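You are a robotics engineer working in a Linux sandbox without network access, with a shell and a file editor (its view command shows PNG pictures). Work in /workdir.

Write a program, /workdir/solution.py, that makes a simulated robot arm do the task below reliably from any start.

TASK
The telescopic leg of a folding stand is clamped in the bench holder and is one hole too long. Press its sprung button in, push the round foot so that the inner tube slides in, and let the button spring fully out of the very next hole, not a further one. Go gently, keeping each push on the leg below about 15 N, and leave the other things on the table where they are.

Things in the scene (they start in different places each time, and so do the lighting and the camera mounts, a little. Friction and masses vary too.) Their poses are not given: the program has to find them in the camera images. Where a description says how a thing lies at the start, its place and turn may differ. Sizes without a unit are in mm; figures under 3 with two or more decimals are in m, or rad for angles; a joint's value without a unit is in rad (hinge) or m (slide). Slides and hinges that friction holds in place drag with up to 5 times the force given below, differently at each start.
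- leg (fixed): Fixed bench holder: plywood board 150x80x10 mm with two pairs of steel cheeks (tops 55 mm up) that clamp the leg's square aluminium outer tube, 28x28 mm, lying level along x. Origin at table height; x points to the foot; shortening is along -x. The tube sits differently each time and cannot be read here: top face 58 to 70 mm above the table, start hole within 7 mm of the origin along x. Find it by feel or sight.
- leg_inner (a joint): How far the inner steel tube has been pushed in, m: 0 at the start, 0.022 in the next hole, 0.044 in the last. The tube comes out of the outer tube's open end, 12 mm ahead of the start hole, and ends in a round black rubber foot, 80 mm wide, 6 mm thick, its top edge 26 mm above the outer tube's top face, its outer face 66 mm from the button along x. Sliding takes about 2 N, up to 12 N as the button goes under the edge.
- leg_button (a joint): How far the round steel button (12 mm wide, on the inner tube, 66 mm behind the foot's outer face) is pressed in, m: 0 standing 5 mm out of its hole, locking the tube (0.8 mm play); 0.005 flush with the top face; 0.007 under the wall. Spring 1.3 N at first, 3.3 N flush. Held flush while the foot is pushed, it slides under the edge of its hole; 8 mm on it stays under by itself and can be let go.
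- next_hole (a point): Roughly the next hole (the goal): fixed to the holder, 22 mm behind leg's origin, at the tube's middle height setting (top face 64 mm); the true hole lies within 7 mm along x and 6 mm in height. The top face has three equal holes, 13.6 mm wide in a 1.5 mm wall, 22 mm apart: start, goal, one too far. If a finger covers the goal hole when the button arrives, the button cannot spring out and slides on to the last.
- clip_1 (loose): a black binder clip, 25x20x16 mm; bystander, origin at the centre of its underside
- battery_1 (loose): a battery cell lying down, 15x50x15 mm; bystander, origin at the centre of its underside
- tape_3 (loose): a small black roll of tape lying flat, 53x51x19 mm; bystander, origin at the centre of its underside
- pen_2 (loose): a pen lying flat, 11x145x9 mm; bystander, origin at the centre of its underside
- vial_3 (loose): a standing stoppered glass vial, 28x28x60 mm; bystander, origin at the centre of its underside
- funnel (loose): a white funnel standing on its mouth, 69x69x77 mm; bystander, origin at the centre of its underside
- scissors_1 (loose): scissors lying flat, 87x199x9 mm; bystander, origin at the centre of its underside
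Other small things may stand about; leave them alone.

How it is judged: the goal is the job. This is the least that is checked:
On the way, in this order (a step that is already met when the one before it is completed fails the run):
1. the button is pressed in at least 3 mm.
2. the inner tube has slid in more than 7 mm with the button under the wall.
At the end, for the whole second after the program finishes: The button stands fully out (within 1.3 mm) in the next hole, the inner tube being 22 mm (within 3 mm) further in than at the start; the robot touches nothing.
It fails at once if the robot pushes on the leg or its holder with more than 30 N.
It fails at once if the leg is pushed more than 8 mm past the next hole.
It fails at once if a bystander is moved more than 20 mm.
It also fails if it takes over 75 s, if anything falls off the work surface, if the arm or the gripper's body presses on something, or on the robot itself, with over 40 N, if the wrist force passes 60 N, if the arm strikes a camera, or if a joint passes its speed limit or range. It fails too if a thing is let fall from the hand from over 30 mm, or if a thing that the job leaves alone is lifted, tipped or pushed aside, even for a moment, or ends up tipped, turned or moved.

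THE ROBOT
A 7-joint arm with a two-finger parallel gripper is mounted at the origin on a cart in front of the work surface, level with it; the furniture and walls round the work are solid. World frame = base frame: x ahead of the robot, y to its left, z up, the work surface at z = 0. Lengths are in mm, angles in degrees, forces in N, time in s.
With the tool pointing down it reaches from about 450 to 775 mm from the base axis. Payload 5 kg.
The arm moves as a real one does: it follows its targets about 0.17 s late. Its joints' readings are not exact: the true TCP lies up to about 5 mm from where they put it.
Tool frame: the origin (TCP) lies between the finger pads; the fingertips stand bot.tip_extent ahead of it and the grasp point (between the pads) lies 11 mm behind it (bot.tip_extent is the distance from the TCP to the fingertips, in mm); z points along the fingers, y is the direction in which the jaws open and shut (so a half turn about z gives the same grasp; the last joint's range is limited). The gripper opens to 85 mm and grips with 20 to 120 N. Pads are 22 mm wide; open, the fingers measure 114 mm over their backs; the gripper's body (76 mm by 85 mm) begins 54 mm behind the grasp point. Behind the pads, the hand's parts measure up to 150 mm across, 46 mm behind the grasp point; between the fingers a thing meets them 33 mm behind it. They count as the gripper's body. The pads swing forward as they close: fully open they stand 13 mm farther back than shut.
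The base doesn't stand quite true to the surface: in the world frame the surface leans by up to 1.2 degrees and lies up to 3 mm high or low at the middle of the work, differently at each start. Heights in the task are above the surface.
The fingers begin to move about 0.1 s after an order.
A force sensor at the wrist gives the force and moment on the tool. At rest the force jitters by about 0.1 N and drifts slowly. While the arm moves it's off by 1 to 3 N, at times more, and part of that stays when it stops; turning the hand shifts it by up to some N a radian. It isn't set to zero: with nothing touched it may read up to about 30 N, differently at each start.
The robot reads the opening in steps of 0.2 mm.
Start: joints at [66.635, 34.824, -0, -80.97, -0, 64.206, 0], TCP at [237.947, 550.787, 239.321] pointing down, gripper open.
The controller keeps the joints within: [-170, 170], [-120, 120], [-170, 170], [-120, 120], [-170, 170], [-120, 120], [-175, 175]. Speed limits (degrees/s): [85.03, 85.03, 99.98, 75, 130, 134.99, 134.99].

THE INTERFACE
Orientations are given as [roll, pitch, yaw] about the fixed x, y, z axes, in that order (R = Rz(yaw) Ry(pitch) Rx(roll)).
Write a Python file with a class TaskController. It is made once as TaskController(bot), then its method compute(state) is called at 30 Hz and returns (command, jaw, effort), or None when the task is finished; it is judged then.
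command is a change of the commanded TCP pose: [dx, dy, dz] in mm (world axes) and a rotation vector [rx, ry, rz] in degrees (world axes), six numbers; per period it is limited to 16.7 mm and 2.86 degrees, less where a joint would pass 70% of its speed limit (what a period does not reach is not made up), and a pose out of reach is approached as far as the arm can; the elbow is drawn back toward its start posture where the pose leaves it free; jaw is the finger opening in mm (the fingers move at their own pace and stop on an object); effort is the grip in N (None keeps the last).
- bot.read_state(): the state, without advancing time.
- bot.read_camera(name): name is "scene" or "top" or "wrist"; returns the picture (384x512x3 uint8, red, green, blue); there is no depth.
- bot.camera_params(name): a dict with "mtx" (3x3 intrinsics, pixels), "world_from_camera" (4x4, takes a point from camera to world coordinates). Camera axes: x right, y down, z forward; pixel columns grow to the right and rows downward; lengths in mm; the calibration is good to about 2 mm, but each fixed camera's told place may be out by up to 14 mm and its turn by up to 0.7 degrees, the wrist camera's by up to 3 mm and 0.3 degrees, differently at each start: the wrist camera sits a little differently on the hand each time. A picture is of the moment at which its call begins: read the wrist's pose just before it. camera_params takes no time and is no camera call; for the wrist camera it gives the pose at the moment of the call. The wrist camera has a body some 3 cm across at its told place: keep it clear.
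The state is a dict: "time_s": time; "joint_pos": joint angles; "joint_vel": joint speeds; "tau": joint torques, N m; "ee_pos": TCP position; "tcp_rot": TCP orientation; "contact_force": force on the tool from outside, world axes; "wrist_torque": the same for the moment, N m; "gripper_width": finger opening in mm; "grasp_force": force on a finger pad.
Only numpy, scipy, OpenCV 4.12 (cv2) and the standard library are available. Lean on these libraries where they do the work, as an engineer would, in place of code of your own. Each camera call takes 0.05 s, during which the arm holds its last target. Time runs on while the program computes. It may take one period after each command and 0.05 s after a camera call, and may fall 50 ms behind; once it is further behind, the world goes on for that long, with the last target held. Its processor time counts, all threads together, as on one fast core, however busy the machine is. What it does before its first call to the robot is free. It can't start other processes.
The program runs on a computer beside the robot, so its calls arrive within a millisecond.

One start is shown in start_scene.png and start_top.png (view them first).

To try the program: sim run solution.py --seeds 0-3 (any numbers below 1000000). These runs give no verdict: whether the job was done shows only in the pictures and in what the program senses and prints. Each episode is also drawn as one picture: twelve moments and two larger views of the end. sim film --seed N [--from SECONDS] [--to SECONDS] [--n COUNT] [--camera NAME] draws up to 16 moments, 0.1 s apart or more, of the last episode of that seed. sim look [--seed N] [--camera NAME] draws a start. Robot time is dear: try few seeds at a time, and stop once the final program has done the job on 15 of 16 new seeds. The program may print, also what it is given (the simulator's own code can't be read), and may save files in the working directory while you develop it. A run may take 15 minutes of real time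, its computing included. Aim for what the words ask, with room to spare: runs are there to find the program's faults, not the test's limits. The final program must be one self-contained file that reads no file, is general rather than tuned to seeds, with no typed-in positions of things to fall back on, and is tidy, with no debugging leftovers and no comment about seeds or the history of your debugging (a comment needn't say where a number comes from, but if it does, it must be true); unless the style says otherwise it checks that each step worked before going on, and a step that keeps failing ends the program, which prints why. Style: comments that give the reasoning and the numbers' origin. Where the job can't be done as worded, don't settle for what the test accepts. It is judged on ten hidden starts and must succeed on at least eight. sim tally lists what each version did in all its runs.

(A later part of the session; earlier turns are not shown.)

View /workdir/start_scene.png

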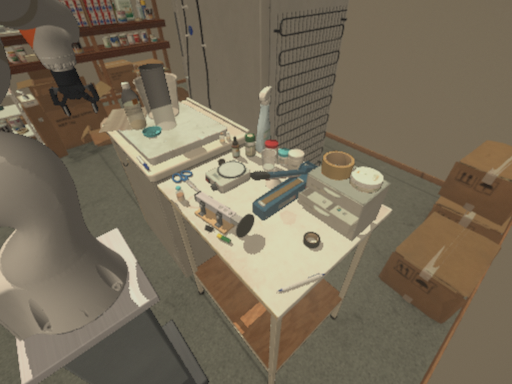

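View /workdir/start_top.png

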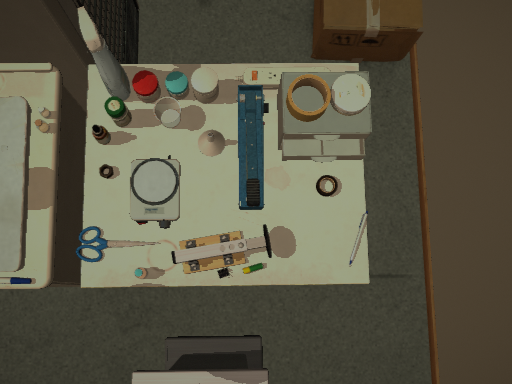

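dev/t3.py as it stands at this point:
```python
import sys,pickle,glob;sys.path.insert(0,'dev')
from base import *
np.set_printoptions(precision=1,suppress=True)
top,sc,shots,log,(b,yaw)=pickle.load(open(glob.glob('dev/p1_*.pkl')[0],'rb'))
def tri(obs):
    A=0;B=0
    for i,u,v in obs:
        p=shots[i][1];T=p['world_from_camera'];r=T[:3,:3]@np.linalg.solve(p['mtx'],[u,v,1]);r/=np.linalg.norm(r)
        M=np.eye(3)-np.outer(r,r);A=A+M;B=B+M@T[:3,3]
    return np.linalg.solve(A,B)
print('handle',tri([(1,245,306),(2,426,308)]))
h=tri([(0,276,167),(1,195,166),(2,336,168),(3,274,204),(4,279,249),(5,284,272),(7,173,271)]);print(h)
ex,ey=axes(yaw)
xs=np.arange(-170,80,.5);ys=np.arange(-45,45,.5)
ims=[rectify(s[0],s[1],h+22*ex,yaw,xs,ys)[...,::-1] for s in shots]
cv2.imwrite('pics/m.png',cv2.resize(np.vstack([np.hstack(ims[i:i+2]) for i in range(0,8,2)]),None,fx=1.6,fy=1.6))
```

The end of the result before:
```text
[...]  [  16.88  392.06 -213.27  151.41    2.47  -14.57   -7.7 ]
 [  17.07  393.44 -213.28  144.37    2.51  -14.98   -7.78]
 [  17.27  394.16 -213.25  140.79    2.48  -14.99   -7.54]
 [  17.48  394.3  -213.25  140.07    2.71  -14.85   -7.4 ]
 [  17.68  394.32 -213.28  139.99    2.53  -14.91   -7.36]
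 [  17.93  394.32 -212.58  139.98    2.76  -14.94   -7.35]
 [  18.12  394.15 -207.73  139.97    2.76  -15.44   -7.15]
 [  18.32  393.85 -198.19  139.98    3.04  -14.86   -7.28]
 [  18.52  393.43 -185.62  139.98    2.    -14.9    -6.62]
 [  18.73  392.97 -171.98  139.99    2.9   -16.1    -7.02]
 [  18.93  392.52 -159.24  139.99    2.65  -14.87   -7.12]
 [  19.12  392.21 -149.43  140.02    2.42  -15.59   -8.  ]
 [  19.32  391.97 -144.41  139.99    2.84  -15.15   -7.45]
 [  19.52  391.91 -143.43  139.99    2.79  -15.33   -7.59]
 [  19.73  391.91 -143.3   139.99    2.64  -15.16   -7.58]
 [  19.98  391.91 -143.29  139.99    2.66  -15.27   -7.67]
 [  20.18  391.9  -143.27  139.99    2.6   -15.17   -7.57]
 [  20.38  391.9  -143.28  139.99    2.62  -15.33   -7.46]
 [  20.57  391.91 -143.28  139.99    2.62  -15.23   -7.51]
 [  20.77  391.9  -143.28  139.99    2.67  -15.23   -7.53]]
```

```bash
cd /workdir; cat > dev/fit.py <<'E'
from scipy.optimize import minimize
from scipy.ndimage import map_coordinates
PITCH, HOLE_RADIUS, TUBE_HALF, TUBE_END, FOOT_FACE, FOOT_RADIUS = 22.0, 6.8, 14.0, 12.0, 66.0, 40.0

def edge_pairs(gap):
    def across(points, normals):
        points = np.column_stack([points, np.zeros(len(points))])
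        normals = np.column_stack([normals, np.zeros(len(normals))])
        return np.stack([points - gap * normals, points + gap * normals])
    a = np.radians(np.arange(0, 360, 15))
    ring = np.column_stack([np.cos(a), np.sin(a)])
    groups = [across(HOLE_RADIUS * ring - [k * PITCH, 0], ring) for k in range(3)]
    x = np.linspace(-120, 8, 24)
    for side in (-1, 1):
        groups.append(across(np.column_stack([x, np.full(24, side * TUBE_HALF)]), np.tile([0, side], (24, 1))))
    y = np.linspace(-11, 11, 12)
    groups.append(across(np.column_stack([np.full(12, TUBE_END), y]), np.tile([1, 0], (12, 1))))
    a = np.radians(np.linspace(-70, 70, 24))
    rim = np.column_stack([np.full(24, FOOT_FACE - 3), (FOOT_RADIUS - 1) * np.sin(a), (FOOT_RADIUS - 1) * np.cos(a) - TUBE_HALF])
    return np.concatenate(groups, axis=1), rim

def brightness(view, points):
    grey, cam = view
    P = cam["mtx"] @ np.linalg.inv(cam["world_from_camera"])[:3]
    uvw = points @ P[:, :3].T + P[:, 3]
    return map_coordinates(grey, [uvw[..., 1] / uvw[..., 2], uvw[..., 0] / uvw[..., 2]], order=1, mode="nearest")

def fit_score(view, origins, yaw, model):
    pairs, rim = model
    turn = Rotation.from_euler("z", yaw, degrees=True).as_matrix().T
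    origins = np.reshape(origins, (-1, 1, 3))
    inside, outside = (brightness(view, origins + p @ turn) for p in pairs)
    edges = np.tanh(abs(inside - outside) / 0.12).mean(axis=1)
    dark = np.clip(outside[:, :72].mean(axis=1, keepdims=True) - brightness(view, origins + rim @ turn), 0, 1).mean(axis=1)
    return 0.75 * edges + 0.25 * dark

def search(view, origin, yaw):
    g = np.arange(-36, 36.1, 1.5)
    origins = origin + np.stack(np.meshgrid(g, g, [0.0]), axis=-1).reshape(-1, 3)
    model = edge_pairs(1.5)
    yaws = yaw + np.arange(-6, 6.1, 1.5)
    s = np.array([fit_score(view, origins, a, model) for a in yaws])
    i, j = np.unravel_index(s.argmax(), s.shape)
    return s[i, j], origins[j], yaws[i]

def refine(views, origin, yaw):
    eye = views[0][1]["world_from_camera"][:3, 3]
    best = None
    coarse, fine = edge_pairs(1.5), edge_pairs(0.8)
    cost = lambda p, model: -np.mean([fit_score(v, p[:3], p[3], model) for v in views])
    starts = [np.r_[eye + (origin - eye) * (z - eye[2]) / (origin[2] - eye[2]), yaw] for z in np.arange(46, 86, 2.0)]
    p = min(starts, key=lambda p: cost(p, coarse))
    for model in (coarse, fine):
        r = minimize(cost, p, args=(model,), method="Nelder-Mead",
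                     options=dict(initial_simplex=np.vstack([p, p + np.eye(4)]), xatol=0.05, fatol=1e-3))
        p = r.x
    return -r.fun, p[:3], p[3]
E
cat > dev/t4.py <<'E'
import sys,pickle,glob,time
exec(open('dev/base.py').read());exec(open('dev/fit.py').read())
np.set_printoptions(precision=1,suppress=True)
top,sc,shots,log,(b,yaw)=pickle.load(open(glob.glob('dev/p1_*.pkl')[0],'rb'))
V=[(features(s[0])[0],s[1]) for s in shots]
for i,v in enumerate(V):
    t=time.process_time();r=search(v,b,yaw);print(r,time.process_time()-t)
for ids in [(0,1,2),(1,2),(0,4),(4,7),(0,4,7),(0,5,7)]:
    t=time.process_time();r=search(V[ids[0]],b,yaw);print(ids,refine([V[i] for i in ids],*r[1:]),time.process_time()-t)
E
python3 dev/t4.py
```

```text
(np.float32(0.823209), array([ 429.3, -202.8,   64. ]), np.float64(-89.5)) 0.6764808660000001
(np.float32(0.8551488), array([ 429.3, -205.8,   64. ]), np.float64(-89.5)) 0.43161039200000006
(np.float32(0.79130054), array([ 430.8, -202.8,   64. ]), np.float64(-89.5)) 0.4308275149999998
(np.float32(0.8571554), array([ 430.8, -204.3,   64. ]), np.float64(-89.5)) 0.4555119089999997
(np.float32(0.8873917), array([ 432.3, -204.3,   64. ]), np.float64(-89.5)) 0.42966717700000023
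(np.float32(0.9024139), array([ 432.3, -204.3,   64. ]), np.float64(-89.5)) 0.489807511
(np.float32(0.8816341), array([ 432.3, -207.3,   64. ]), np.float64(-89.5)) 0.4533626099999992
(np.float32(0.86801994), array([ 432.3, -207.3,   64. ]), np.float64(-89.5)) 0.4339341920000006
(0, 1, 2) (np.float64(0.7579289078712463), array([ 426.8, -204. ,   73. ]), np.float64(-90.15435672138993)) 0.5149512539999996
(1, 2) (np.float64(0.7446208000183105), array([ 426.9, -204. ,   73. ]), np.float64(-89.7341703866125)) 0.47432482699999934
(0, 4) (np.float64(0.8202974796295166), array([ 427.9, -204.2,   70.5]), np.float64(-89.80671158070655)) 0.4526994740000001
(4, 7) (np.float64(0.8470349907875061), array([ 426.8, -204.7,   72.2]), np.float64(-89.6809962398246)) 0.4585061210000001
(0, 4, 7) (np.float64(0.8118330836296082), array([ 427.2, -204.5,   71.8]), np.float64(-89.76450839960977)) 0.4850918180000008
(0, 5, 7) (np.float64(0.8148245215415955), array([ 427.3, -204.5,   71.9]), np.float64(-89.57245525992204)) 0.483866774
```

```bash
cd /workdir; cat > solution.py <<'E'
"""Shorten the telescopic leg by one hole.

The hand straddles button and foot with a fixed opening: the tip of one finger holds the button flush
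while the pad of the other pushes the foot, so both travel with the inner tube. Once the button is under
the wall the hand rises clear of the holes and pushes on until the button locks in the next one.
The cameras bring the hand to within a few mm; the foot's face and the tube's top are then found by feel.

Leg frame: origin at the centre of the start hole on the top face, x towards the foot, z up.
Units: mm, degrees, N, s.
"""
from collections import deque

import cv2
import numpy as np
from scipy.ndimage import map_coordinates
from scipy.optimize import minimize
from scipy.spatial.transform import Rotation

DT = 1 / 30
UP = np.array([0.0, 0.0, 1.0])

# The leg, from the task description.
TOP_NOMINAL = 64.0      # middle height setting of the top face
PITCH = 22.0            # hole to hole
HOLE_RADIUS = 6.8
TUBE_HALF = 14.0
TUBE_END = 12.0         # open end of the outer tube, ahead of the start hole
FOOT_FACE = 66.0        # outer face of the foot, ahead of the button
FOOT_RADIUS = 40.0
BUTTON_HEIGHT = 5.0

# The hand.
PAD_HALF_WIDTH = 11.0
TIP_THICKNESS = 7.0     # measured in wrist pictures
TIP_RETREAT = 5.6       # of the 13 mm the pads swing back on their arc, the part used at a 62 mm opening
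JAW_OPEN = 85.0
GRIP = 60.0
LAST_JOINT_MAX = 170.0  # 5 degrees inside its range


class Failure(Exception):
    """A step did not work; the text says why."""


def axes(yaw):
    """The level unit vectors along and across a heading."""
    c, s = np.cos(np.radians(yaw)), np.sin(np.radians(yaw))
    return np.array([c, s, 0.0]), np.array([-s, c, 0.0])


def wrap(angle):
    return (angle + 180) % 360 - 180


def azimuth(point):
    return np.degrees(np.arctan2(point[1], point[0]))


def ease(duration):
    """Progress from 0 to 1, one sample a period, starting and ending at rest."""
    u = np.linspace(0, 1, round(duration / DT) + 1)
    return u * u * (3 - 2 * u)


# ---------------------------------------------------------------- vision

def features(image):
    """Log brightness and log yellowness: dim or tinted light only adds a constant to either."""
    rgb = image.astype(np.float32) + 8
    return np.log(rgb.mean(axis=2)), np.log(rgb[..., :2].mean(axis=2) / rgb[..., 2])


def projection(cam):
    return cam["mtx"] @ np.linalg.inv(cam["world_from_camera"])[:3]


def rectify(image, cam, centre, yaw, grid):
    """The picture resampled on a level square grid about `centre`, its rows running along `yaw`."""
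    ex, ey = axes(yaw)
    step = grid[1] - grid[0]
    world_from_cell = np.vstack([np.column_stack([step * ex, step * ey, centre + grid[0] * (ex + ey)]), [0, 0, 1]])
    return cv2.warpPerspective(image, projection(cam) @ world_from_cell, (len(grid), len(grid)),
                               flags=cv2.INTER_LINEAR | cv2.WARP_INVERSE_MAP, borderMode=cv2.BORDER_REPLICATE)


def plan_templates(step):
    """Brightness and yellowness of leg and holder seen from above, and the leg-frame place of cell (0, 0).

    The lengths that the task does not give were read off a top picture.
    """
    x, y = np.meshgrid(np.arange(-171, 85, step), np.arange(-51, 52, step))
    grey, yellow = np.ones(x.shape, np.float32), np.zeros(x.shape, np.float32)
    for x0, x1, half_width, brightness, yellowness in [
            (-148, 2, 40, 0.8, 1),                          # plywood board
            (-130, -108, 32, 0.3, 0),                       # rear cheeks
            (-50, -28, 32, 0.3, 0),                         # front cheeks
            (-160, -155, TUBE_HALF, 0.1, 0),                # end cap
            (-155, TUBE_END, TUBE_HALF, 1.0, 0),            # outer tube
            (TUBE_END, 60, 12, 0.8, 0),                     # inner tube
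            (59, 68, FOOT_RADIUS, 0.0, 0)]:                 # foot
        part = (x >= x0) & (x <= x1) & (abs(y) <= half_width)
        grey[part], yellow[part] = brightness, yellowness
    return (grey, yellow), (x[0, 0], y[0, 0])


def find_from_above(image, cam):
    """(correlation, origin, yaw) of the leg, searched for over the arm's whole reach and at any heading."""
    step = 3.0
    templates, (x0, y0) = plan_templates(step)
    centre, grid = np.array([600.0, 0.0, TOP_NOMINAL]), np.arange(-540, 541, step)
    channels = features(image)
    found = []
    for yaw in np.arange(-180, 180, 4.0):
        match = sum(cv2.matchTemplate(rectify(channel, cam, centre, yaw, grid), template, cv2.TM_CCOEFF_NORMED)
                    for channel, template in zip(channels, templates)) / 2
        _, peak, _, (col, row) = cv2.minMaxLoc(match)
        ex, ey = axes(yaw)
        found.append((peak, centre + (grid[col] - x0) * ex + (grid[row] - y0) * ey, yaw))
    return max(found, key=lambda f: f[0])


class Outline:
    """The leg's outline as pairs of leg-frame points, `gap` to either side of each edge of the top face."""

    def __init__(self, gap):
        turn = np.radians(np.arange(0, 360, 15))
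        ring = np.column_stack([np.cos(turn), np.sin(turn), 0 * turn])
        edges = [(HOLE_RADIUS * r - [k * PITCH, 0, 0], r) for k in range(3) for r in ring]
        edges += [([x, side * TUBE_HALF, 0], [0, side, 0]) for side in (-1, 1) for x in np.linspace(-120, 8, 24)]
        edges += [([TUBE_END, y, 0], [1, 0, 0]) for y in np.linspace(-11, 11, 12)]
        points, normals = np.array(edges, float).transpose(1, 0, 2)
        self.inside, self.outside = points - gap * normals, points + gap * normals
        self.round_holes = slice(3 * len(ring))
        # Points in the middle of the foot's 6 mm rim. They are black, which tells the holes apart.
        arc, radius = np.radians(np.linspace(-70, 70, 24)), FOOT_RADIUS - 1
        self.rim = np.column_stack([0 * arc + FOOT_FACE - 3, radius * np.sin(arc), radius * np.cos(arc) - TUBE_HALF])

    def score(self, view, origins, yaw):
        """How well a view (log brightness, projection) shows the leg at each of `origins`: 0 to 1."""
        grey, proj = view
        turn = Rotation.from_euler("z", yaw, degrees=True).as_matrix()

        def sample(points):
            uvw = (np.reshape(origins, (-1, 1, 3)) + points @ turn.T) @ proj[:, :3].T + proj[:, 3]
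            return map_coordinates(grey, [uvw[..., 1] / uvw[..., 2], uvw[..., 0] / uvw[..., 2]],
                                   order=1, mode="nearest")

        outside = sample(self.outside)
        # Contrast saturates at about 12 %, so that hard shadows count for no more than the faint holes.
        edges = np.tanh(abs(sample(self.inside) - outside) / 0.12).mean(axis=1)
        face = outside[:, self.round_holes].mean(axis=1, keepdims=True)
        black = np.clip(face - sample(self.rim), 0, 1).mean(axis=1)
        return 0.75 * edges + 0.25 * black


def search_view(view, origin, yaw):
    """(score, origin, yaw) from one wrist view, at the height already assumed.

    The top camera's told pose (14 mm, 0.7 degrees at 1.3 m) can put the leg 30 mm out; the search is wider.
    """
    grid = np.arange(-42, 43, 1.5)
    origins = origin + np.stack(np.meshgrid(grid, grid, [0.0]), axis=-1).reshape(-1, 3)
    yaws = yaw + np.arange(-6, 7, 1.5)
    outline = Outline(1.5)
    scores = np.array([outline.score(view, origins, a) for a in yaws])
    i, j = np.unravel_index(scores.argmax(), scores.shape)
    return scores[i, j], origins[j], yaws[i]


def fit_views(views, eye, origin, yaw):
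    """(score, origin, yaw) that suit all views at once; their parallax gives the height.

    `origin` is only known to lie on the sight line from `eye`, so the fit starts at the best point of that line.
    """
    def cost(pose, outline):
        return -np.mean([outline.score(view, pose[:3], pose[3]) for view in views])

    coarse, fine = Outline(1.5), Outline(0.8)
    line = [np.r_[eye + (origin - eye) * (z - eye[2]) / (origin[2] - eye[2]), yaw]
            for z in TOP_NOMINAL + np.arange(-20, 21, 2.0)]
    pose = min(line, key=lambda p: cost(p, coarse))
    for outline in (coarse, fine):
        result = minimize(cost, pose, args=(outline,), method="Nelder-Mead",
                          options=dict(initial_simplex=np.vstack([pose, pose + np.eye(4)]), xatol=0.05, fatol=1e-3))
        pose = result.x
    return -result.fun, pose[:3], pose[3]


# ---------------------------------------------------------------- control
E
cat > dev/c1.py <<'E'
import pickle,time
np.set_printoptions(precision=2,suppress=True)
class TaskController:
    def __init__(s,bot):
        s.bot=bot; s.g=s.run(); s.jaw=85; s.shots=[]; s.log=[]; s.zero=np.zeros(3); s.ph=0; s.cmd=None
    def compute(s,st):
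        s.st=st
        if s.cmd is None: s.cmd=st['ee_pos'].copy()
        s.p=st['ee_pos']; s.f=st['contact_force']-s.zero
        s.log.append(np.r_[st['time_s'],s.ph,st['ee_pos'],s.cmd,s.f,st['gripper_width'],st['grasp_force']])
        c=next(s.g,None)
        if c is None:
            pickle.dump((s.shots,np.array(s.log),s.leg),open('/workdir/dev/c1.pkl','wb')); return None
        s.cmd=s.cmd+c[:3]
        return (c,s.jaw,GRIP)
    def wait(s,t):
        for _ in range(round(t/DT)): yield np.zeros(6)
    def tare(s):
        F=[]
        for _ in range(10):
            F.append(s.st['contact_force']); yield np.zeros(6)
        s.zero=np.mean(F,0); yield np.zeros(6)
    def by(s,d,T,dy=0):
        for k in np.diff(ease(T)): yield np.r_[d*k,0,0,dy*k]
        yield from s.wait(.5)
    def shot(s):
        c=s.bot.camera_params('wrist'); im=s.bot.read_camera('wrist'); s.shots.append((im,c))
        return features(im)[0],projection(c)
    def creep(s,d,v,F,L):
        for _ in range(int(L/v/DT)):
            if -s.f@d>F: break
            yield np.r_[d*v*DT,0,0,0]
        yield from s.wait(.5)
    def run(s):
        score,b,yaw=find_from_above(s.bot.read_camera('top'),s.bot.camera_params('top')); print(score,b,yaw)
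        ex,ey=axes(yaw)
        p0=s.p; p1=b+30*ex; p1[2]=260
        u=ease(5)
        r=np.interp(u,[0,1],[np.hypot(*p0[:2]),np.hypot(*p1[:2])]); a=np.radians(np.interp(u,[0,1],[azimuth(p0),azimuth(p1)]))
        z=p0[2]+(p1[2]-p0[2])*u+50*np.sin(np.pi*u)
        P=np.c_[r*np.cos(a),r*np.sin(a),z]
        dy=(yaw-90)-s.st['tcp_rot'][2]
        for dp,du in zip(np.diff(P,axis=0),np.diff(u)): yield np.r_[dp,0,0,dy*du]
        yield from s.wait(.6)
        V=[s.shot()]; eye=s.shots[0][1]['world_from_camera'][:3,3]
        sc,b,yaw=search_view(V[0],b,yaw); print(sc,b,yaw); ex,ey=axes(yaw)
        yield from s.by(b-10*ex+100*UP-s.p,1.5); V.append(s.shot())
        yield from s.by(b+45*ex+80*UP-s.p,1.2); V.append(s.shot())
        sc,b,yaw=fit_views(V,eye,b,yaw); print(sc,b,yaw); ex,ey=axes(yaw); s.leg=(b,yaw)
        s.jaw=62.5
        yield from s.by(b+(34.75+8)*ex+45*UP-s.p,1.2,wrap(yaw-90-s.st['tcp_rot'][2])); s.shot()
        yield from s.by(-(45-16.4)*UP,1.5); s.shot()
        yield from s.tare(); s.ph=1
        yield from s.creep(-ex,3,1.2,15); s.ph=2
        yield from s.by(1.5*ex,.5); s.shot()
        yield from s.tare(); s.ph=3
        yield from s.creep(-UP,3,.8,18); s.ph=4
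        yield from s.creep(-UP,1.5,4.5,6); s.ph=5; s.shot()
        for i in range(int(13/2/DT)):
            if s.f@ex>17: break
            yield np.r_[-ex*2*DT+UP*DT*np.clip(.1*(s.f[2]-5),-.5,.5),0,0,0]
        s.ph=6; yield from s.wait(.5); s.shot()
        yield from s.by(1.5*ex,.5)
        yield from s.by(10*UP,.8); s.shot()
        yield from s.tare(); s.ph=7
        yield from s.creep(-ex,2,11,14.5); s.ph=8; s.shot()
        yield from s.by(3*ex,.5)
        yield from s.tare(); s.ph=9
        yield from s.creep(-UP,2,.8,8); s.ph=10
        yield from s.by(70*UP,1.5); s.shot()
E
cat solution.py dev/c1.py > dev/run1.py; sim run dev/run1.py --seeds 0
cat > dev/show1.py <<'E'
import pickle,numpy as np,cv2
np.set_printoptions(precision=2,suppress=True,linewidth=200,threshold=100000)
shots,L,(b,yaw)=pickle.load(open('dev/c1.pkl','rb'))
c,s=np.cos(np.radians(yaw)),np.sin(np.radians(yaw));R=np.array([[c,-s,0],[s,c,0],[0,0,1]])
L[:,2:5]=(L[:,2:5]-b)@R;L[:,5:8]=(L[:,5:8]-b)@R;L[:,8:11]=L[:,8:11]@R
print(L[L[:,1]>0][::4][:,[0,1,2,4,5,7,8,9,10,11,12]])
im=[s[0][...,::-1] for s in shots][-9:]
cv2.imwrite('pics/m.png',np.vstack([np.hstack(im[0:3]),np.hstack(im[3:6]),np.hstack(im[6:9])]))
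E
python3 dev/show1.py
```

View /workdir/pics/m.png

```text
seed 0: ran (51.67 s, 0.7 s of it while the program computed)
  peaks (forces smoothed over 0.04 s; joint_speed as a share of its limit): {'wrist_N': 12.99, 'joint_speed': 0.33}
  printed:
    0.7034819722175598 [ 462.96 -115.85   64.  ] -88.0
    0.9720477 [ 450.96 -117.35   64.  ] -89.5
    0.9288086891174316 [ 452.22 -117.4    62.52] -88.80309601042299
seed 0 drawn, picture: /workdir/pics/film_3_0.png
1 run
[[14.4   1.   42.77 16.4  42.67 16.4   0.08  0.08 -0.11 62.4   0.  ]
 [14.53  1.   42.65 16.4  42.27 16.4   0.02  0.12  0.15 62.4   0.  ]
 [14.67  1.   42.32 16.39 41.87 16.4   0.14  0.03 -0.05 62.4   0.  ]
 [14.8   1.   41.94 16.4  41.47 16.4   0.12  0.03 -0.08 62.4   0.  ]
 [14.93  1.   41.54 16.39 41.07 16.4   0.23  0.13 -0.19 62.4   0.  ]
 [15.07  1.   41.15 16.39 40.67 16.4   0.06  0.   -0.01 62.4   0.  ]
 [15.2   1.   40.75 16.39 40.27 16.4   0.32 -0.01 -0.06 62.4   0.  ]
 [15.33  1.   40.35 16.4  39.87 16.4   0.16 -0.03 -0.22 62.4   0.  ]
 [15.47  1.   39.95 16.4  39.47 16.4   0.29 -0.01 -0.16 62.4   0.  ]
 [15.6   1.   39.55 16.39 39.07 16.4   0.56  0.19 -0.06 62.4   0.  ]
 [15.73  1.   39.15 16.39 38.67 16.4   0.15  0.55 -0.12 62.4   0.  ]
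 [15.87  1.   38.74 16.4  38.27 16.4  -0.02  0.23 -0.27 62.4   0.  ]
 [16.    1.   38.35 16.4  37.87 16.4  -0.    0.13 -0.02 62.4   0.  ]
 [16.13  1.   37.95 16.4  37.47 16.4   0.04  0.14 -0.28 62.4   0.  ]
 [16.27  1.   37.56 16.4  37.07 16.4   0.26  0.17 -0.13 62.4   0.  ]
 [16.4   1.   37.15 16.4  36.67 16.4   0.28 -0.28 -0.04 62.4   0.  ]
 [16.53  1.   36.75 16.4  36.27 16.4  -0.02  0.04 -0.02 62.4   0.  ]
 [16.67  1.   36.32 16.4  35.87 16.4  -0.09  0.09 -0.11 62.4   0.  ]
 [16.8   1.   36.07 16.41 35.57 16.4   2.24  0.02 -0.36 62.4   1.12]
 [16.93  1.   35.85 16.41 35.57 16.4   2.48  0.12 -0.35 62.4   1.11]
 [17.07  1.   35.74 16.41 35.57 16.4   2.47 -0.2  -0.19 62.4   1.1 ]
 [17.2   1.   35.72 16.41 35.57 16.4   2.46 -0.17 -0.15 62.4   1.1 ]
 [17.33  2.   35.72 16.41 35.64 16.4   2.34 -0.24 -0.17 62.4   1.09]
 [17.47  2.   35.78 16.4  36.09 16.4   1.18 -0.1  -0.29 62.4   0.43]
 [17.6   2.   36.06 16.4  36.68 16.4   0.18  0.04 -0.75 62.4   0.  ]
 [17.73  2.   36.57 16.4  37.05 16.4   0.01 -0.15 -0.49 62.4   0.  ]
 [17.87  2.   36.92 16.39 37.07 16.4  -0.07 -0.01 -0.31 62.4   0.  ]
 [18.    2.   37.04 16.4  37.07 16.4  -0.1   0.   -0.21 62.4   0.  ]
 [18.13  2.   37.06 16.4  37.07 16.4  -0.06  0.02 -0.15 62.4   0.  ]
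 [18.27  2.   37.07 16.4  37.07 16.4  -0.08  0.05 -0.33 62.4   0.  ]
 [18.45  2.   37.07 16.39 37.07 16.4   0.02 -0.01 -0.23 62.4   0.  ]
 [18.58  2.   37.07 16.4  37.07 16.4   0.04  0.07 -0.22 62.4   0.  ]
 [18.72  3.   37.07 16.39 37.07 16.3  -0.02 -0.02  0.07 62.4   0.  ]
 [18.85  3.   37.07 16.27 37.07 15.9  -0.08 -0.02  0.01 62.4   0.  ]
 [18.98  3.   37.07 15.94 37.07 15.5   0.23  0.2  -0.07 62.4   0.  ]
 [19.12  3.   37.07 15.57 37.07 15.1   0.19  0.11  0.28 62.4   0.  ]
 [19.25  3.   37.07 15.17 37.07 14.7   0.   -0.07  0.07 62.4   0.  ]
 [19.38  3.   37.07 14.77 37.07 14.3   0.11 -0.04 -0.09 62.4   0.  ]
 [19.52  3.   37.07 14.38 37.07 13.9   0.08  0.17  0.19 62.4   0.  ]
 [19.65  3.   37.07 13.97 37.07 13.5  -0.25  0.24  0.31 62.4   0.  ]
 [19.78  3.   37.07 13.57 37.07 13.1  -0.07  0.28  0.27 62.4   0.  ]
 [19.92  3.   37.08 13.18 37.07 12.7   0.12  0.15  0.3  62.4   0.  ]
 [20.05  3.   37.07 12.77 37.07 12.3   0.03  0.04  0.17 62.4   0.  ]
 [20.18  3.   37.07 12.37 37.07 11.9  -0.07  0.16  0.37 62.4   0.  ]
 [20.32  3.   37.07 11.97 37.07 11.5  -0.03  0.25  0.27 62.4   0.  ]
 [20.45  3.   37.07 11.57 37.07 11.1  -0.    0.13  0.25 62.4   0.  ]
 [20.58  3.   37.07 11.17 37.07 10.7   0.09  0.4   0.3  62.4   0.  ]
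 [20.72  3.   37.07 10.77 37.07 10.3   0.12  0.29 -0.01 62.4   0.  ]
 [20.85  3.   37.07 10.38 37.07  9.9   0.16  0.25  0.43 62.4   0.  ]
 [20.98  3.   37.07  9.98 37.07  9.5   0.23  0.11  0.31 62.4   0.  ]
 [21.12  3.   37.08  9.58 37.07  9.1  -0.09  0.25  0.22 62.4   0.  ]
 [21.25  3.   37.07  9.18 37.07  8.7   0.04  0.31  0.42 62.4   0.  ]
 [21.38  3.   37.07  8.78 37.07  8.3  -0.17 -0.06  0.49 62.4   0.  ]
 [21.52  3.   37.07  8.37 37.07  7.9  -0.13 -0.03  0.31 62.4   0.  ]
 [21.65  3.   37.07  7.97 37.07  7.5  -0.39  0.12  0.13 62.4   0.  ]
 [21.78  3.   37.07  7.57 37.07  7.1  -0.39  0.34  0.15 62.4   0.  ]
 [21.92  3.   37.07  7.18 37.07  6.7  -0.19  0.17  0.56 62.4   0.  ]
 [22.05  3.   37.08  6.77 37.07  6.3  -0.12  0.03  0.35 62.4   0.  ]
 [22.18  3.   37.07  6.37 37.07  5.9  -0.11  0.11  0.31 62.4   0.1 ]
 [22.32  3.   37.08  6.03 37.07  5.8  -0.28 -0.01  1.61 62.4   0.66]
 [22.45  3.   37.09  5.88 37.07  5.8  -0.15 -0.08  1.66 62.4   0.68]
 [22.58  3.   37.09  5.84 37.07  5.8  -0.07 -0.08  1.61 62.4   0.69]
 [22.72  3.   37.09  5.82 37.07  5.8   0.07 -0.13  1.76 62.4   0.69]
 [22.85  4.   37.1   5.79 37.07  5.6  -0.04 -0.03  1.63 62.4   0.7 ]
 [22.98  4.   37.1   5.65 37.07  5.4   0.06 -0.27  1.6  62.4   0.73]
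 [23.12  4.   37.09  5.46 37.07  5.2   0.16 -0.19  1.86 62.4   0.76]
 [23.25  4.   37.09  5.26 37.07  5.    0.12 -0.23  1.93 62.4   0.8 ]
 [23.38  4.   37.09  5.06 37.07  4.8   0.16 -0.26  2.01 62.4   0.83]
 [23.52  4.   37.09  4.86 37.07  4.6  -0.15 -0.32  2.05 62.4   0.87]
 [23.65  4.   37.09  4.66 37.07  4.4   0.35 -0.38  1.99 62.4   0.91]
 [23.78  4.   37.08  4.47 37.07  4.2   0.17 -0.14  2.34 62.4   0.95]
 [23.92  4.   37.09  4.28 37.07  4.    0.37 -0.25  2.04 62.4   0.98]
 [24.05  4.   37.09  4.07 37.07  3.8   0.07 -0.34  2.08 62.4   1.02]
 [24.18  4.   37.09  3.88 37.07  3.6   0.21 -0.28  2.3  62.4   1.06]
 [24.32  4.   37.08  3.68 37.07  3.4   0.3  -0.25  2.33 62.4   1.09]
 [24.45  4.   37.09  3.48 37.07  3.2   0.44 -0.33  2.52 62.4   1.13]
 [24.58  4.   37.09  3.28 37.07  3.    0.17 -0.23  2.64 62.4   1.17]
 [24.72  4.   37.09  3.08 37.07  2.8   0.16 -0.62  2.62 62.4   1.2 ]
 [24.85  4.   37.09  2.88 37.07  2.6   0.1  -0.44  2.69 62.4   1.24]
 [24.98  4.   37.09  2.68 37.07  2.4   0.17 -0.54  2.83 62.4   1.28]
 [25.12  4.   37.08  2.48 37.07  2.2   0.2  -0.52  2.73 62.4   1.32]
 [25.25  4.   37.09  2.28 37.07  2.    0.34 -0.36  2.98 62.4   1.35]
 [25.38  4.   37.09  2.08 37.07  1.8   0.04 -0.59  2.9  62.4   1.39]
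 [25.52  4.   37.08  1.88 37.07  1.6   0.14 -0.39  2.94 62.4   1.43]
 [25.65  4.   37.09  1.69 37.07  1.4   0.09 -0.45  3.16 62.4   1.46]
 [25.78  4.   37.08  1.49 37.07  1.2  -0.09 -0.46  3.49 62.4   1.5 ]
 [25.92  4.   37.08  1.29 37.07  1.    0.01 -0.5   3.41 62.4   1.54]
 [26.05  4.   37.09  1.11 37.07  0.85 -0.04 -0.89  6.33 62.4   2.9 ]
 [26.18  4.   37.08  1.04 37.07  0.85 -0.22 -1.36  9.05 62.4   4.28]
 [26.32  4.   37.08  1.02 37.07  0.85 -0.2  -1.57  9.79 62.4   4.66]
 [26.45  4.   37.08  1.01 37.07  0.85 -0.25 -1.63  9.96 62.4   4.76]
 [26.63  5.   37.08  1.01 36.93  0.88 -0.21 -1.62  9.86 62.4   4.75]
 [26.77  5.   36.97  1.03 36.67  0.94  0.93 -1.41  8.74 62.4   4.19]
 [26.9   5.   36.87  1.07 36.4   0.98  2.94 -1.53  7.37 62.4   3.47]
 [27.03  5.   36.75  1.11 36.13  1.01  4.65 -1.3   6.34 62.4   2.91]
 [27.17  5.   36.53  1.13 35.87  1.02  4.78 -1.13  5.59 62.4   2.6 ]
 [27.3   5.   36.24  1.14 35.6   1.03  4.55 -0.79  5.02 62.4   2.51]
 [27.43  5.   35.98  1.14 35.33  1.03  4.51 -0.86  5.31 62.4   2.5 ]
 [27.57  5.   35.7   1.15 35.07  1.03  4.42 -0.98  5.32 62.4   2.5 ]
 [27.7   5.   35.44  1.15 34.8   1.04  4.46 -1.08  5.1  62.4   2.5 ]
 [27.83  5.   35.17  1.16 34.53  1.04  4.37 -1.3   5.19 62.4   2.51]
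 [27.97  5.   34.9   1.16 34.27  1.04  4.62 -1.32  5.23 62.4   2.53]
 [28.1   5.   34.64  1.16 34.    1.05  4.58 -1.14  5.32 62.4   2.54]
 [28.23  5.   34.38  1.16 33.73  1.05  4.54 -1.42  5.08 62.4   2.55]
 [28.37  5.   34.11  1.17 33.47  1.05  4.59 -1.39  5.42 62.4   2.55]
 [28.5   5.   33.87  1.18 33.2   1.06  5.11 -1.4   5.28 62.4   2.53]
 [28.63  5.   33.6   1.18 32.93  1.06  4.81 -0.76  4.95 62.4   2.44]
 [28.77  5.   33.33  1.19 32.67  1.06  4.74 -0.51  4.87 62.4   2.37]
 [28.9   5.   33.06  1.19 32.4   1.06  4.73 -0.38  4.97 62.4   2.36]
 [29.03  5.   32.83  1.2  32.13  1.06  5.33 -0.39  4.97 62.4   2.68]
 [29.17  5.   32.61  1.2  31.87  1.06  6.46 -0.32  4.84 62.4   3.12]
 [29.3   5.   32.4   1.2  31.6   1.05  7.16 -0.59  4.54 62.4   3.42]
 [29.43  5.   32.18  1.2  31.33  1.05  8.14 -0.63  4.7  62.4   3.99]
 [29.57  5.   31.97  1.2  31.07  1.04  8.94 -0.81  4.45 62.4   4.43]
 [29.7   5.   31.76  1.2  30.8   1.03  9.69 -0.64  4.46 62.4   4.89]
 [29.83  5.   31.57  1.21 30.53  1.03 10.07 -0.85  4.85 62.4   5.22]
 [29.97  5.   31.29  1.2  30.27  1.03  9.96 -0.89  5.29 62.4   5.28]
 [30.1   5.   31.01  1.2  30.    1.03 10.3  -1.13  5.71 62.4   5.29]
 [30.23  5.   30.73  1.21 29.73  1.04  9.51 -0.98  5.43 62.4   4.96]
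 [30.37  5.   30.43  1.21 29.47  1.05  9.27 -0.89  5.49 62.4   4.91]
 [30.5   5.   30.16  1.22 29.2   1.05  8.88 -0.76  5.43 62.4   4.69]
 [30.63  5.   29.85  1.22 28.93  1.06  8.85 -1.05  5.39 62.4   4.65]
 [30.77  5.   29.57  1.22 28.67  1.07  7.98 -1.06  5.52 62.4   4.38]
 [30.9   5.   29.28  1.23 28.4   1.08  8.48 -0.96  5.54 62.4   4.47]
 [31.03  5.   28.99  1.22 28.13  1.08  7.99 -1.02  5.34 62.4   4.25]
 [31.17  5.   28.72  1.23 27.87  1.09  7.57 -0.92  5.33 62.4   4.07]
 [31.3   5.   28.44  1.23 27.6   1.09  7.25 -0.81  5.14 62.4   3.99]
 [31.43  5.   28.17  1.23 27.33  1.1   7.58 -0.92  5.24 62.4   3.96]
 [31.57  5.   27.89  1.24 27.07  1.1   7.45 -1.03  5.4  62.4   3.97]
 [31.7   5.   27.63  1.24 26.8   1.1   7.45 -1.04  5.32 62.4   4.02]
 [31.83  5.   27.36  1.25 26.53  1.11  7.43 -1.04  5.2  62.4   4.  ]
 [31.97  5.   27.09  1.25 26.27  1.11  7.21 -1.13  5.19 62.4   3.84]
 [32.1   5.   26.82  1.25 26.    1.11  7.15 -1.08  5.21 62.4   3.86]
 [32.23  5.   26.55  1.25 25.73  1.12  7.28 -1.17  5.18 62.4   3.92]
 [32.37  5.   26.28  1.25 25.47  1.12  7.41 -1.37  5.33 62.4   3.99]
 [32.5   5.   26.01  1.25 25.2   1.13  7.01 -1.28  5.35 62.4   3.86]
 [32.63  5.   25.75  1.26 24.93  1.13  7.36 -1.16  5.28 62.4   3.81]
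 [32.77  5.   25.48  1.27 24.67  1.13  7.26 -1.2   5.37 62.4   3.82]
 [32.9   5.   25.22  1.27 24.4   1.14  7.4  -1.51  5.38 62.4   3.89]
 [33.03  5.   24.95  1.27 24.13  1.14  7.47 -1.68  5.42 62.4   3.94]
 [33.17  6.   24.69  1.27 24.07  1.15  7.21 -1.4   5.46 62.4   3.86]
 [33.3   6.   24.57  1.27 24.07  1.15  6.81 -1.45  5.31 62.4   3.68]
 [33.43  6.   24.54  1.27 24.07  1.15  7.03 -1.39  5.45 62.4   3.68]
 [33.57  6.   24.54  1.27 24.07  1.15  7.05 -1.47  5.37 62.4   3.68]
 [33.75  6.   24.6   1.28 24.33  1.15  6.95 -1.51  5.33 62.4   3.66]
 [33.88  6.   24.69  1.27 24.89  1.15  3.95 -1.42  6.01 62.4   3.17]
 [34.02  6.   24.85  1.24 25.41  1.15 -1.16 -1.08  6.86 62.4   3.14]
 [34.15  6.   25.01  1.23 25.57  1.15 -5.34 -0.39  7.41 62.4   3.49]
 [34.28  6.   25.14  1.23 25.57  1.15 -5.37 -0.5   7.33 62.4   3.42]
 [34.42  6.   25.2   1.23 25.57  1.15 -5.41 -0.42  7.34 62.4   3.42]
 [34.55  6.   25.21  1.23 25.57  1.15 -5.62 -0.29  7.29 62.4   3.44]
 [34.68  6.   25.21  1.23 25.57  1.34 -5.52 -0.27  7.   62.4   3.27]
 [34.82  6.   25.51  1.49 25.57  2.71  0.14  0.17  0.27 62.4   0.  ]
 [34.95  6.   25.56  2.64 25.57  4.91  0.34  0.23  0.05 62.4   0.  ]
 [35.08  6.   25.56  4.61 25.57  7.38  0.55  0.63 -0.22 62.4   0.  ]
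 [35.22  6.   25.57  6.92 25.57  9.58  0.11 -0.07  0.29 62.4   0.  ]
 [35.35  6.   25.58  9.05 25.57 10.95  0.2   0.19  0.7  62.4   0.  ]
 [35.48  6.   25.57 10.46 25.57 11.15  0.45 -0.16  0.26 62.4   0.  ]
 [35.62  6.   25.58 10.96 25.57 11.15  0.25 -0.04  0.07 62.4   0.  ]
 [35.75  6.   25.58 11.1  25.57 11.15  0.21  0.03 -0.11 62.4   0.  ]
 [35.88  6.   25.58 11.13 25.57 11.15  0.31 -0.08 -0.04 62.4   0.  ]
 [36.07  6.   25.57 11.14 25.57 11.15  0.21  0.06  0.02 62.4   0.  ]
 [36.2   6.   25.57 11.14 25.57 11.15  0.34 -0.02  0.09 62.4   0.  ]
 [36.33  6.   25.57 11.15 25.57 11.15 -0.03  0.03 -0.   62.4   0.  ]
 [36.47  7.   25.5  11.14 25.3  11.15 -0.01  0.05 -0.1  62.4   0.  ]
 [36.6   7.   25.34 11.15 25.03 11.15 -0.22  0.1  -0.05 62.4   0.  ]
 [36.73  7.   25.09 11.15 24.77 11.15 -0.23 -0.13 -0.01 62.4   0.  ]
 [36.87  7.   24.83 11.14 24.5  11.15 -0.01 -0.11  0.04 62.4   0.  ]
 [37.    7.   24.61 11.15 24.23 11.15  1.5   0.08  0.15 62.4   0.83]
 [37.13  7.   24.5  11.16 23.97 11.15  3.21 -0.14 -0.3  62.4   1.62]
 [37.27  7.   24.24 11.16 23.7  11.15  3.51 -0.06  0.03 62.4   1.73]
 [37.4   7.   23.98 11.16 23.43 11.15  3.66 -0.08  0.08 62.4   1.72]
 [37.53  7.   23.71 11.16 23.17 11.15  3.39 -0.17 -0.09 62.4   1.58]
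 [37.67  7.   23.44 11.16 22.9  11.15  3.46 -0.2   0.18 62.4   1.63]
 [37.8   7.   23.17 11.16 22.63 11.15  3.52 -0.42  0.27 62.4   1.72]
 [37.93  7.   22.91 11.16 22.37 11.15  3.63 -0.51  0.52 62.4   1.68]
 [38.07  7.   22.64 11.16 22.1  11.15  3.   -0.49  0.39 62.4   1.58]
 [38.2   7.   22.37 11.16 21.83 11.15  3.5  -0.42  0.74 62.4   1.65]
 [38.33  7.   22.11 11.17 21.57 11.15  3.59 -0.19  0.52 62.4   1.75]
 [38.47  7.   21.84 11.17 21.3  11.15  3.25 -0.39  0.59 62.4   1.53]
 [38.6   7.   21.56 11.17 21.03 11.15  3.12 -0.54  0.53 62.4   1.55]
 [38.73  7.   21.29 11.16 20.77 11.15  2.91 -0.45  0.73 62.4   1.57]
 [38.87  7.   21.02 11.17 20.5  11.15  3.02 -0.59  0.8  62.4   1.54]
 [39.    7.   20.74 11.17 20.23 11.15  2.71 -0.53  0.85 62.4   1.43]
 [39.13  7.   20.47 11.17 19.97 11.15  2.24 -0.73  0.87 62.4   1.3 ]
 [39.27  7.   20.19 11.16 19.7  11.15  2.11 -0.76  0.76 62.4   1.21]
 [39.4   7.   19.92 11.16 19.43 11.15  2.08 -0.73  1.14 62.4   1.13]
 [39.53  7.   19.64 11.16 19.17 11.15  1.81 -0.8   1.01 62.4   1.05]
 [39.67  7.   19.37 11.16 18.9  11.15  1.63 -0.84  1.35 62.4   0.98]
 [39.8   7.   19.09 11.16 18.63 11.15  1.57 -1.03  1.19 62.4   0.91]
 [39.93  7.   18.82 11.17 18.37 11.15  1.33 -0.75  1.66 62.4   0.84]
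 [40.07  7.   18.53 11.16 18.1  11.15  1.21 -0.89  1.1  62.4   0.78]
 [40.2   7.   18.26 11.16 17.83 11.15  1.15 -0.66  1.27 62.4   0.73]
 [40.33  7.   17.98 11.16 17.57 11.15  1.14 -0.61  0.88 62.4   0.7 ]
 [40.47  7.   17.7  11.15 17.3  11.15  0.59 -0.47  0.8  62.4   0.51]
 [40.6   7.   17.41 11.15 17.03 11.15  0.44 -0.47  0.67 62.4   0.47]
 [40.73  7.   17.16 11.15 16.77 11.15  0.69 -0.53  0.83 62.4   0.45]
 [40.87  7.   16.88 11.15 16.5  11.15  0.15 -0.56  0.55 62.4   0.36]
 [41.    7.   16.59 11.15 16.23 11.15  0.22 -0.62  0.57 62.4   0.28]
 [41.13  7.   16.33 11.14 15.97 11.15 -0.05 -0.4   0.43 62.4   0.2 ]
 [41.27  7.   16.04 11.14 15.7  11.15 -0.07  0.06  0.12 62.4   0.11]
 [41.4   7.   15.76 11.14 15.43 11.15 -0.16  0.19  0.03 62.4   0.  ]
 [41.53  7.   15.49 11.14 15.17 11.15 -0.22  0.15  0.11 62.4   0.  ]
 [41.67  7.   15.23 11.14 14.9  11.15  0.15  0.15 -0.03 62.4   0.25]
 [41.8   7.   15.05 11.15 14.63 11.15  1.47 -0.08  0.09 62.4   0.87]
 [41.93  7.   14.83 11.15 14.37 11.15  2.04  0.02 -0.03 62.4   1.11]
 [42.07  7.   14.57 11.16 14.1  11.15  1.83  0.1   0.06 62.4   1.11]
 [42.2   7.   14.3  11.16 13.83 11.15  1.86  0.04 -0.1  62.4   1.12]
 [42.33  7.   14.03 11.16 13.57 11.15  2.36 -0.16 -0.02 62.4   1.11]
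 [42.47  7.   13.76 11.16 13.3  11.15  2.26 -0.25  0.01 62.4   1.12]
 [42.6   7.   13.5  11.15 13.03 11.15  2.31 -0.25  0.25 62.4   1.12]
 [42.73  7.   13.23 11.16 12.77 11.15  2.52 -0.23  0.38 62.4   1.29]
 [42.87  7.   13.05 11.16 12.5  11.15  3.85 -0.21  0.29 62.4   2.03]
 [43.    7.   12.89 11.18 12.23 11.15  5.62 -0.47  0.35 62.4   2.85]
 [43.13  7.   12.73 11.18 11.97 11.15  7.4  -0.69  0.16 62.4   3.73]
 [43.27  7.   12.58 11.19 11.7  11.15  9.22 -0.77 -0.01 62.4   4.64]
 [43.4   7.   12.42 11.19 11.43 11.15 11.08 -0.81 -0.21 62.4   5.58]
 [43.53  7.   12.31 11.2  11.43 11.15 12.32 -1.05 -0.4  62.4   6.25]
 [43.67  7.   12.27 11.21 11.43 11.15 12.68 -1.04 -0.37 62.4   6.4 ]
 [43.8   7.   12.27 11.2  11.43 11.15 12.6  -1.17 -0.43 62.4   6.44]
 [43.98  8.   12.26 11.2  11.47 11.15 12.76 -1.05 -0.52 62.4   6.45]
 [44.12  8.   12.36 11.2  12.21 11.15 11.33 -1.18 -0.24 62.4   5.78]
 [44.25  8.   12.64 11.17 13.38 11.15  4.74 -0.71  0.07 62.4   2.47]
 [44.38  8.   13.24 11.15 14.29 11.15 -0.2  -0.26 -0.35 62.4   0.  ]
 [44.52  8.   14.01 11.14 14.43 11.15 -0.34  0.35 -0.04 62.4   0.  ]
 [44.65  8.   14.34 11.15 14.43 11.15  0.02  0.08  0.03 62.4   0.  ]
 [44.78  8.   14.42 11.14 14.43 11.15 -0.38 -0.06 -0.02 62.4   0.  ]
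 [44.92  8.   14.44 11.14 14.43 11.15 -0.36 -0.03  0.05 62.4   0.  ]
 [45.05  8.   14.44 11.15 14.43 11.15 -0.23  0.03  0.03 62.4   0.  ]
 [45.18  8.   14.44 11.15 14.43 11.15 -0.25  0.02 -0.   62.4   0.  ]
 [45.32  8.   14.44 11.14 14.43 11.15 -0.01 -0.01 -0.13 62.4   0.  ]
 [45.45  9.   14.44 11.09 14.43 10.88  0.15 -0.05 -0.07 62.4   0.  ]
 [45.58  9.   14.44 10.9  14.43 10.61  0.21  0.02 -0.03 62.4   0.  ]
 [45.72  9.   14.44 10.66 14.43 10.35 -0.15  0.04 -0.02 62.4   0.  ]
 [45.85  9.   14.44 10.4  14.43 10.08  0.09  0.13  0.09 62.4   0.  ]
 [45.98  9.   14.44 10.13 14.43  9.81  0.01  0.05 -0.   62.4   0.  ]
 [46.12  9.   14.44  9.86 14.43  9.55  0.12 -0.06  0.22 62.4   0.  ]
 [46.25  9.   14.44  9.59 14.43  9.28  0.03  0.07  0.15 62.4   0.  ]
 [46.38  9.   14.44  9.33 14.43  9.01 -0.05 -0.06  0.16 62.4   0.  ]
 [46.52  9.   14.44  9.06 14.43  8.75 -0.09 -0.04 -0.12 62.4   0.  ]
 [46.65  9.   14.43  8.79 14.43  8.48  0.01  0.    0.39 62.4   0.  ]
 [46.78  9.   14.44  8.53 14.43  8.21 -0.05  0.03  0.11 62.4   0.  ]
 [46.92  9.   14.44  8.26 14.43  7.95 -0.14  0.2   0.23 62.4   0.  ]
 [47.05  9.   14.44  8.   14.43  7.68  0.09  0.06  0.09 62.4   0.  ]
 [47.18  9.   14.44  7.73 14.43  7.41 -0.09  0.11  0.17 62.4   0.  ]
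 [47.32  9.   14.45  7.46 14.43  7.15 -0.16  0.15  0.26 62.4   0.  ]
 [47.45  9.   14.44  7.2  14.43  6.88 -0.06  0.09  0.4  62.4   0.  ]
 [47.58  9.   14.44  6.93 14.43  6.61  0.16  0.03  0.34 62.4   0.  ]
 [47.72  9.   14.44  6.67 14.43  6.35 -0.08  0.07  0.18 62.4   0.  ]
 [47.85  9.   14.44  6.42 14.43  6.15  0.06  0.01  1.98 62.4   0.88]
 [47.98  9.   14.44  6.25 14.43  6.15 -0.02  0.04  2.03 62.4   0.96]
 [48.12  9.   14.44  6.19 14.43  6.15 -0.04 -0.11  2.05 62.4   0.87]
 [48.25  9.   14.44  6.18 14.43  6.15  0.01 -0.11  1.95 62.4   0.89]
 [48.38 10.   14.44  6.19 14.43  6.55  0.03 -0.07  1.89 62.4   0.85]
 [48.52 10.   14.43  6.82 14.43  9.55  0.09  0.07  0.35 62.4   0.  ]
 [48.65 10.   14.43  9.48 14.43 14.98  1.12  0.29 -0.04 62.4   0.  ]
 [48.78 10.   14.44 14.4  14.43 22.26 -0.28 -0.23 -1.07 62.4   0.  ]
 [48.92 10.   14.44 21.21 14.43 30.79  0.62  0.24 -0.69 62.4   0.  ]
 [49.05 10.   14.44 29.36 14.43 39.98  1.38  0.72 -0.09 62.4   0.  ]
 [49.18 10.   14.45 38.29 14.43 49.25  0.02 -0.67  0.03 62.4   0.  ]
 [49.32 10.   14.46 47.41 14.43 58.   -1.06  0.94  1.26 62.4   0.  ]
 [49.45 10.   14.46 56.13 14.43 65.64  0.37  0.56  0.72 62.4   0.  ]
 [49.58 10.   14.45 63.85 14.43 71.59 -0.59 -0.09  0.89 62.4   0.  ]
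 [49.72 10.   14.46 70.   14.43 75.25  0.44  0.47  1.1  62.4   0.  ]
 [49.85 10.   14.46 73.97 14.43 76.15 -0.08  0.13 -0.04 62.4   0.  ]
 [49.98 10.   14.45 75.58 14.43 76.15  0.17  0.13  0.11 62.4   0.  ]
 [50.12 10.   14.45 76.01 14.43 76.15  0.01  0.44  0.03 62.4   0.  ]
 [50.25 10.   14.44 76.11 14.43 76.15  0.11  0.33 -0.   62.4   0.  ]]
```

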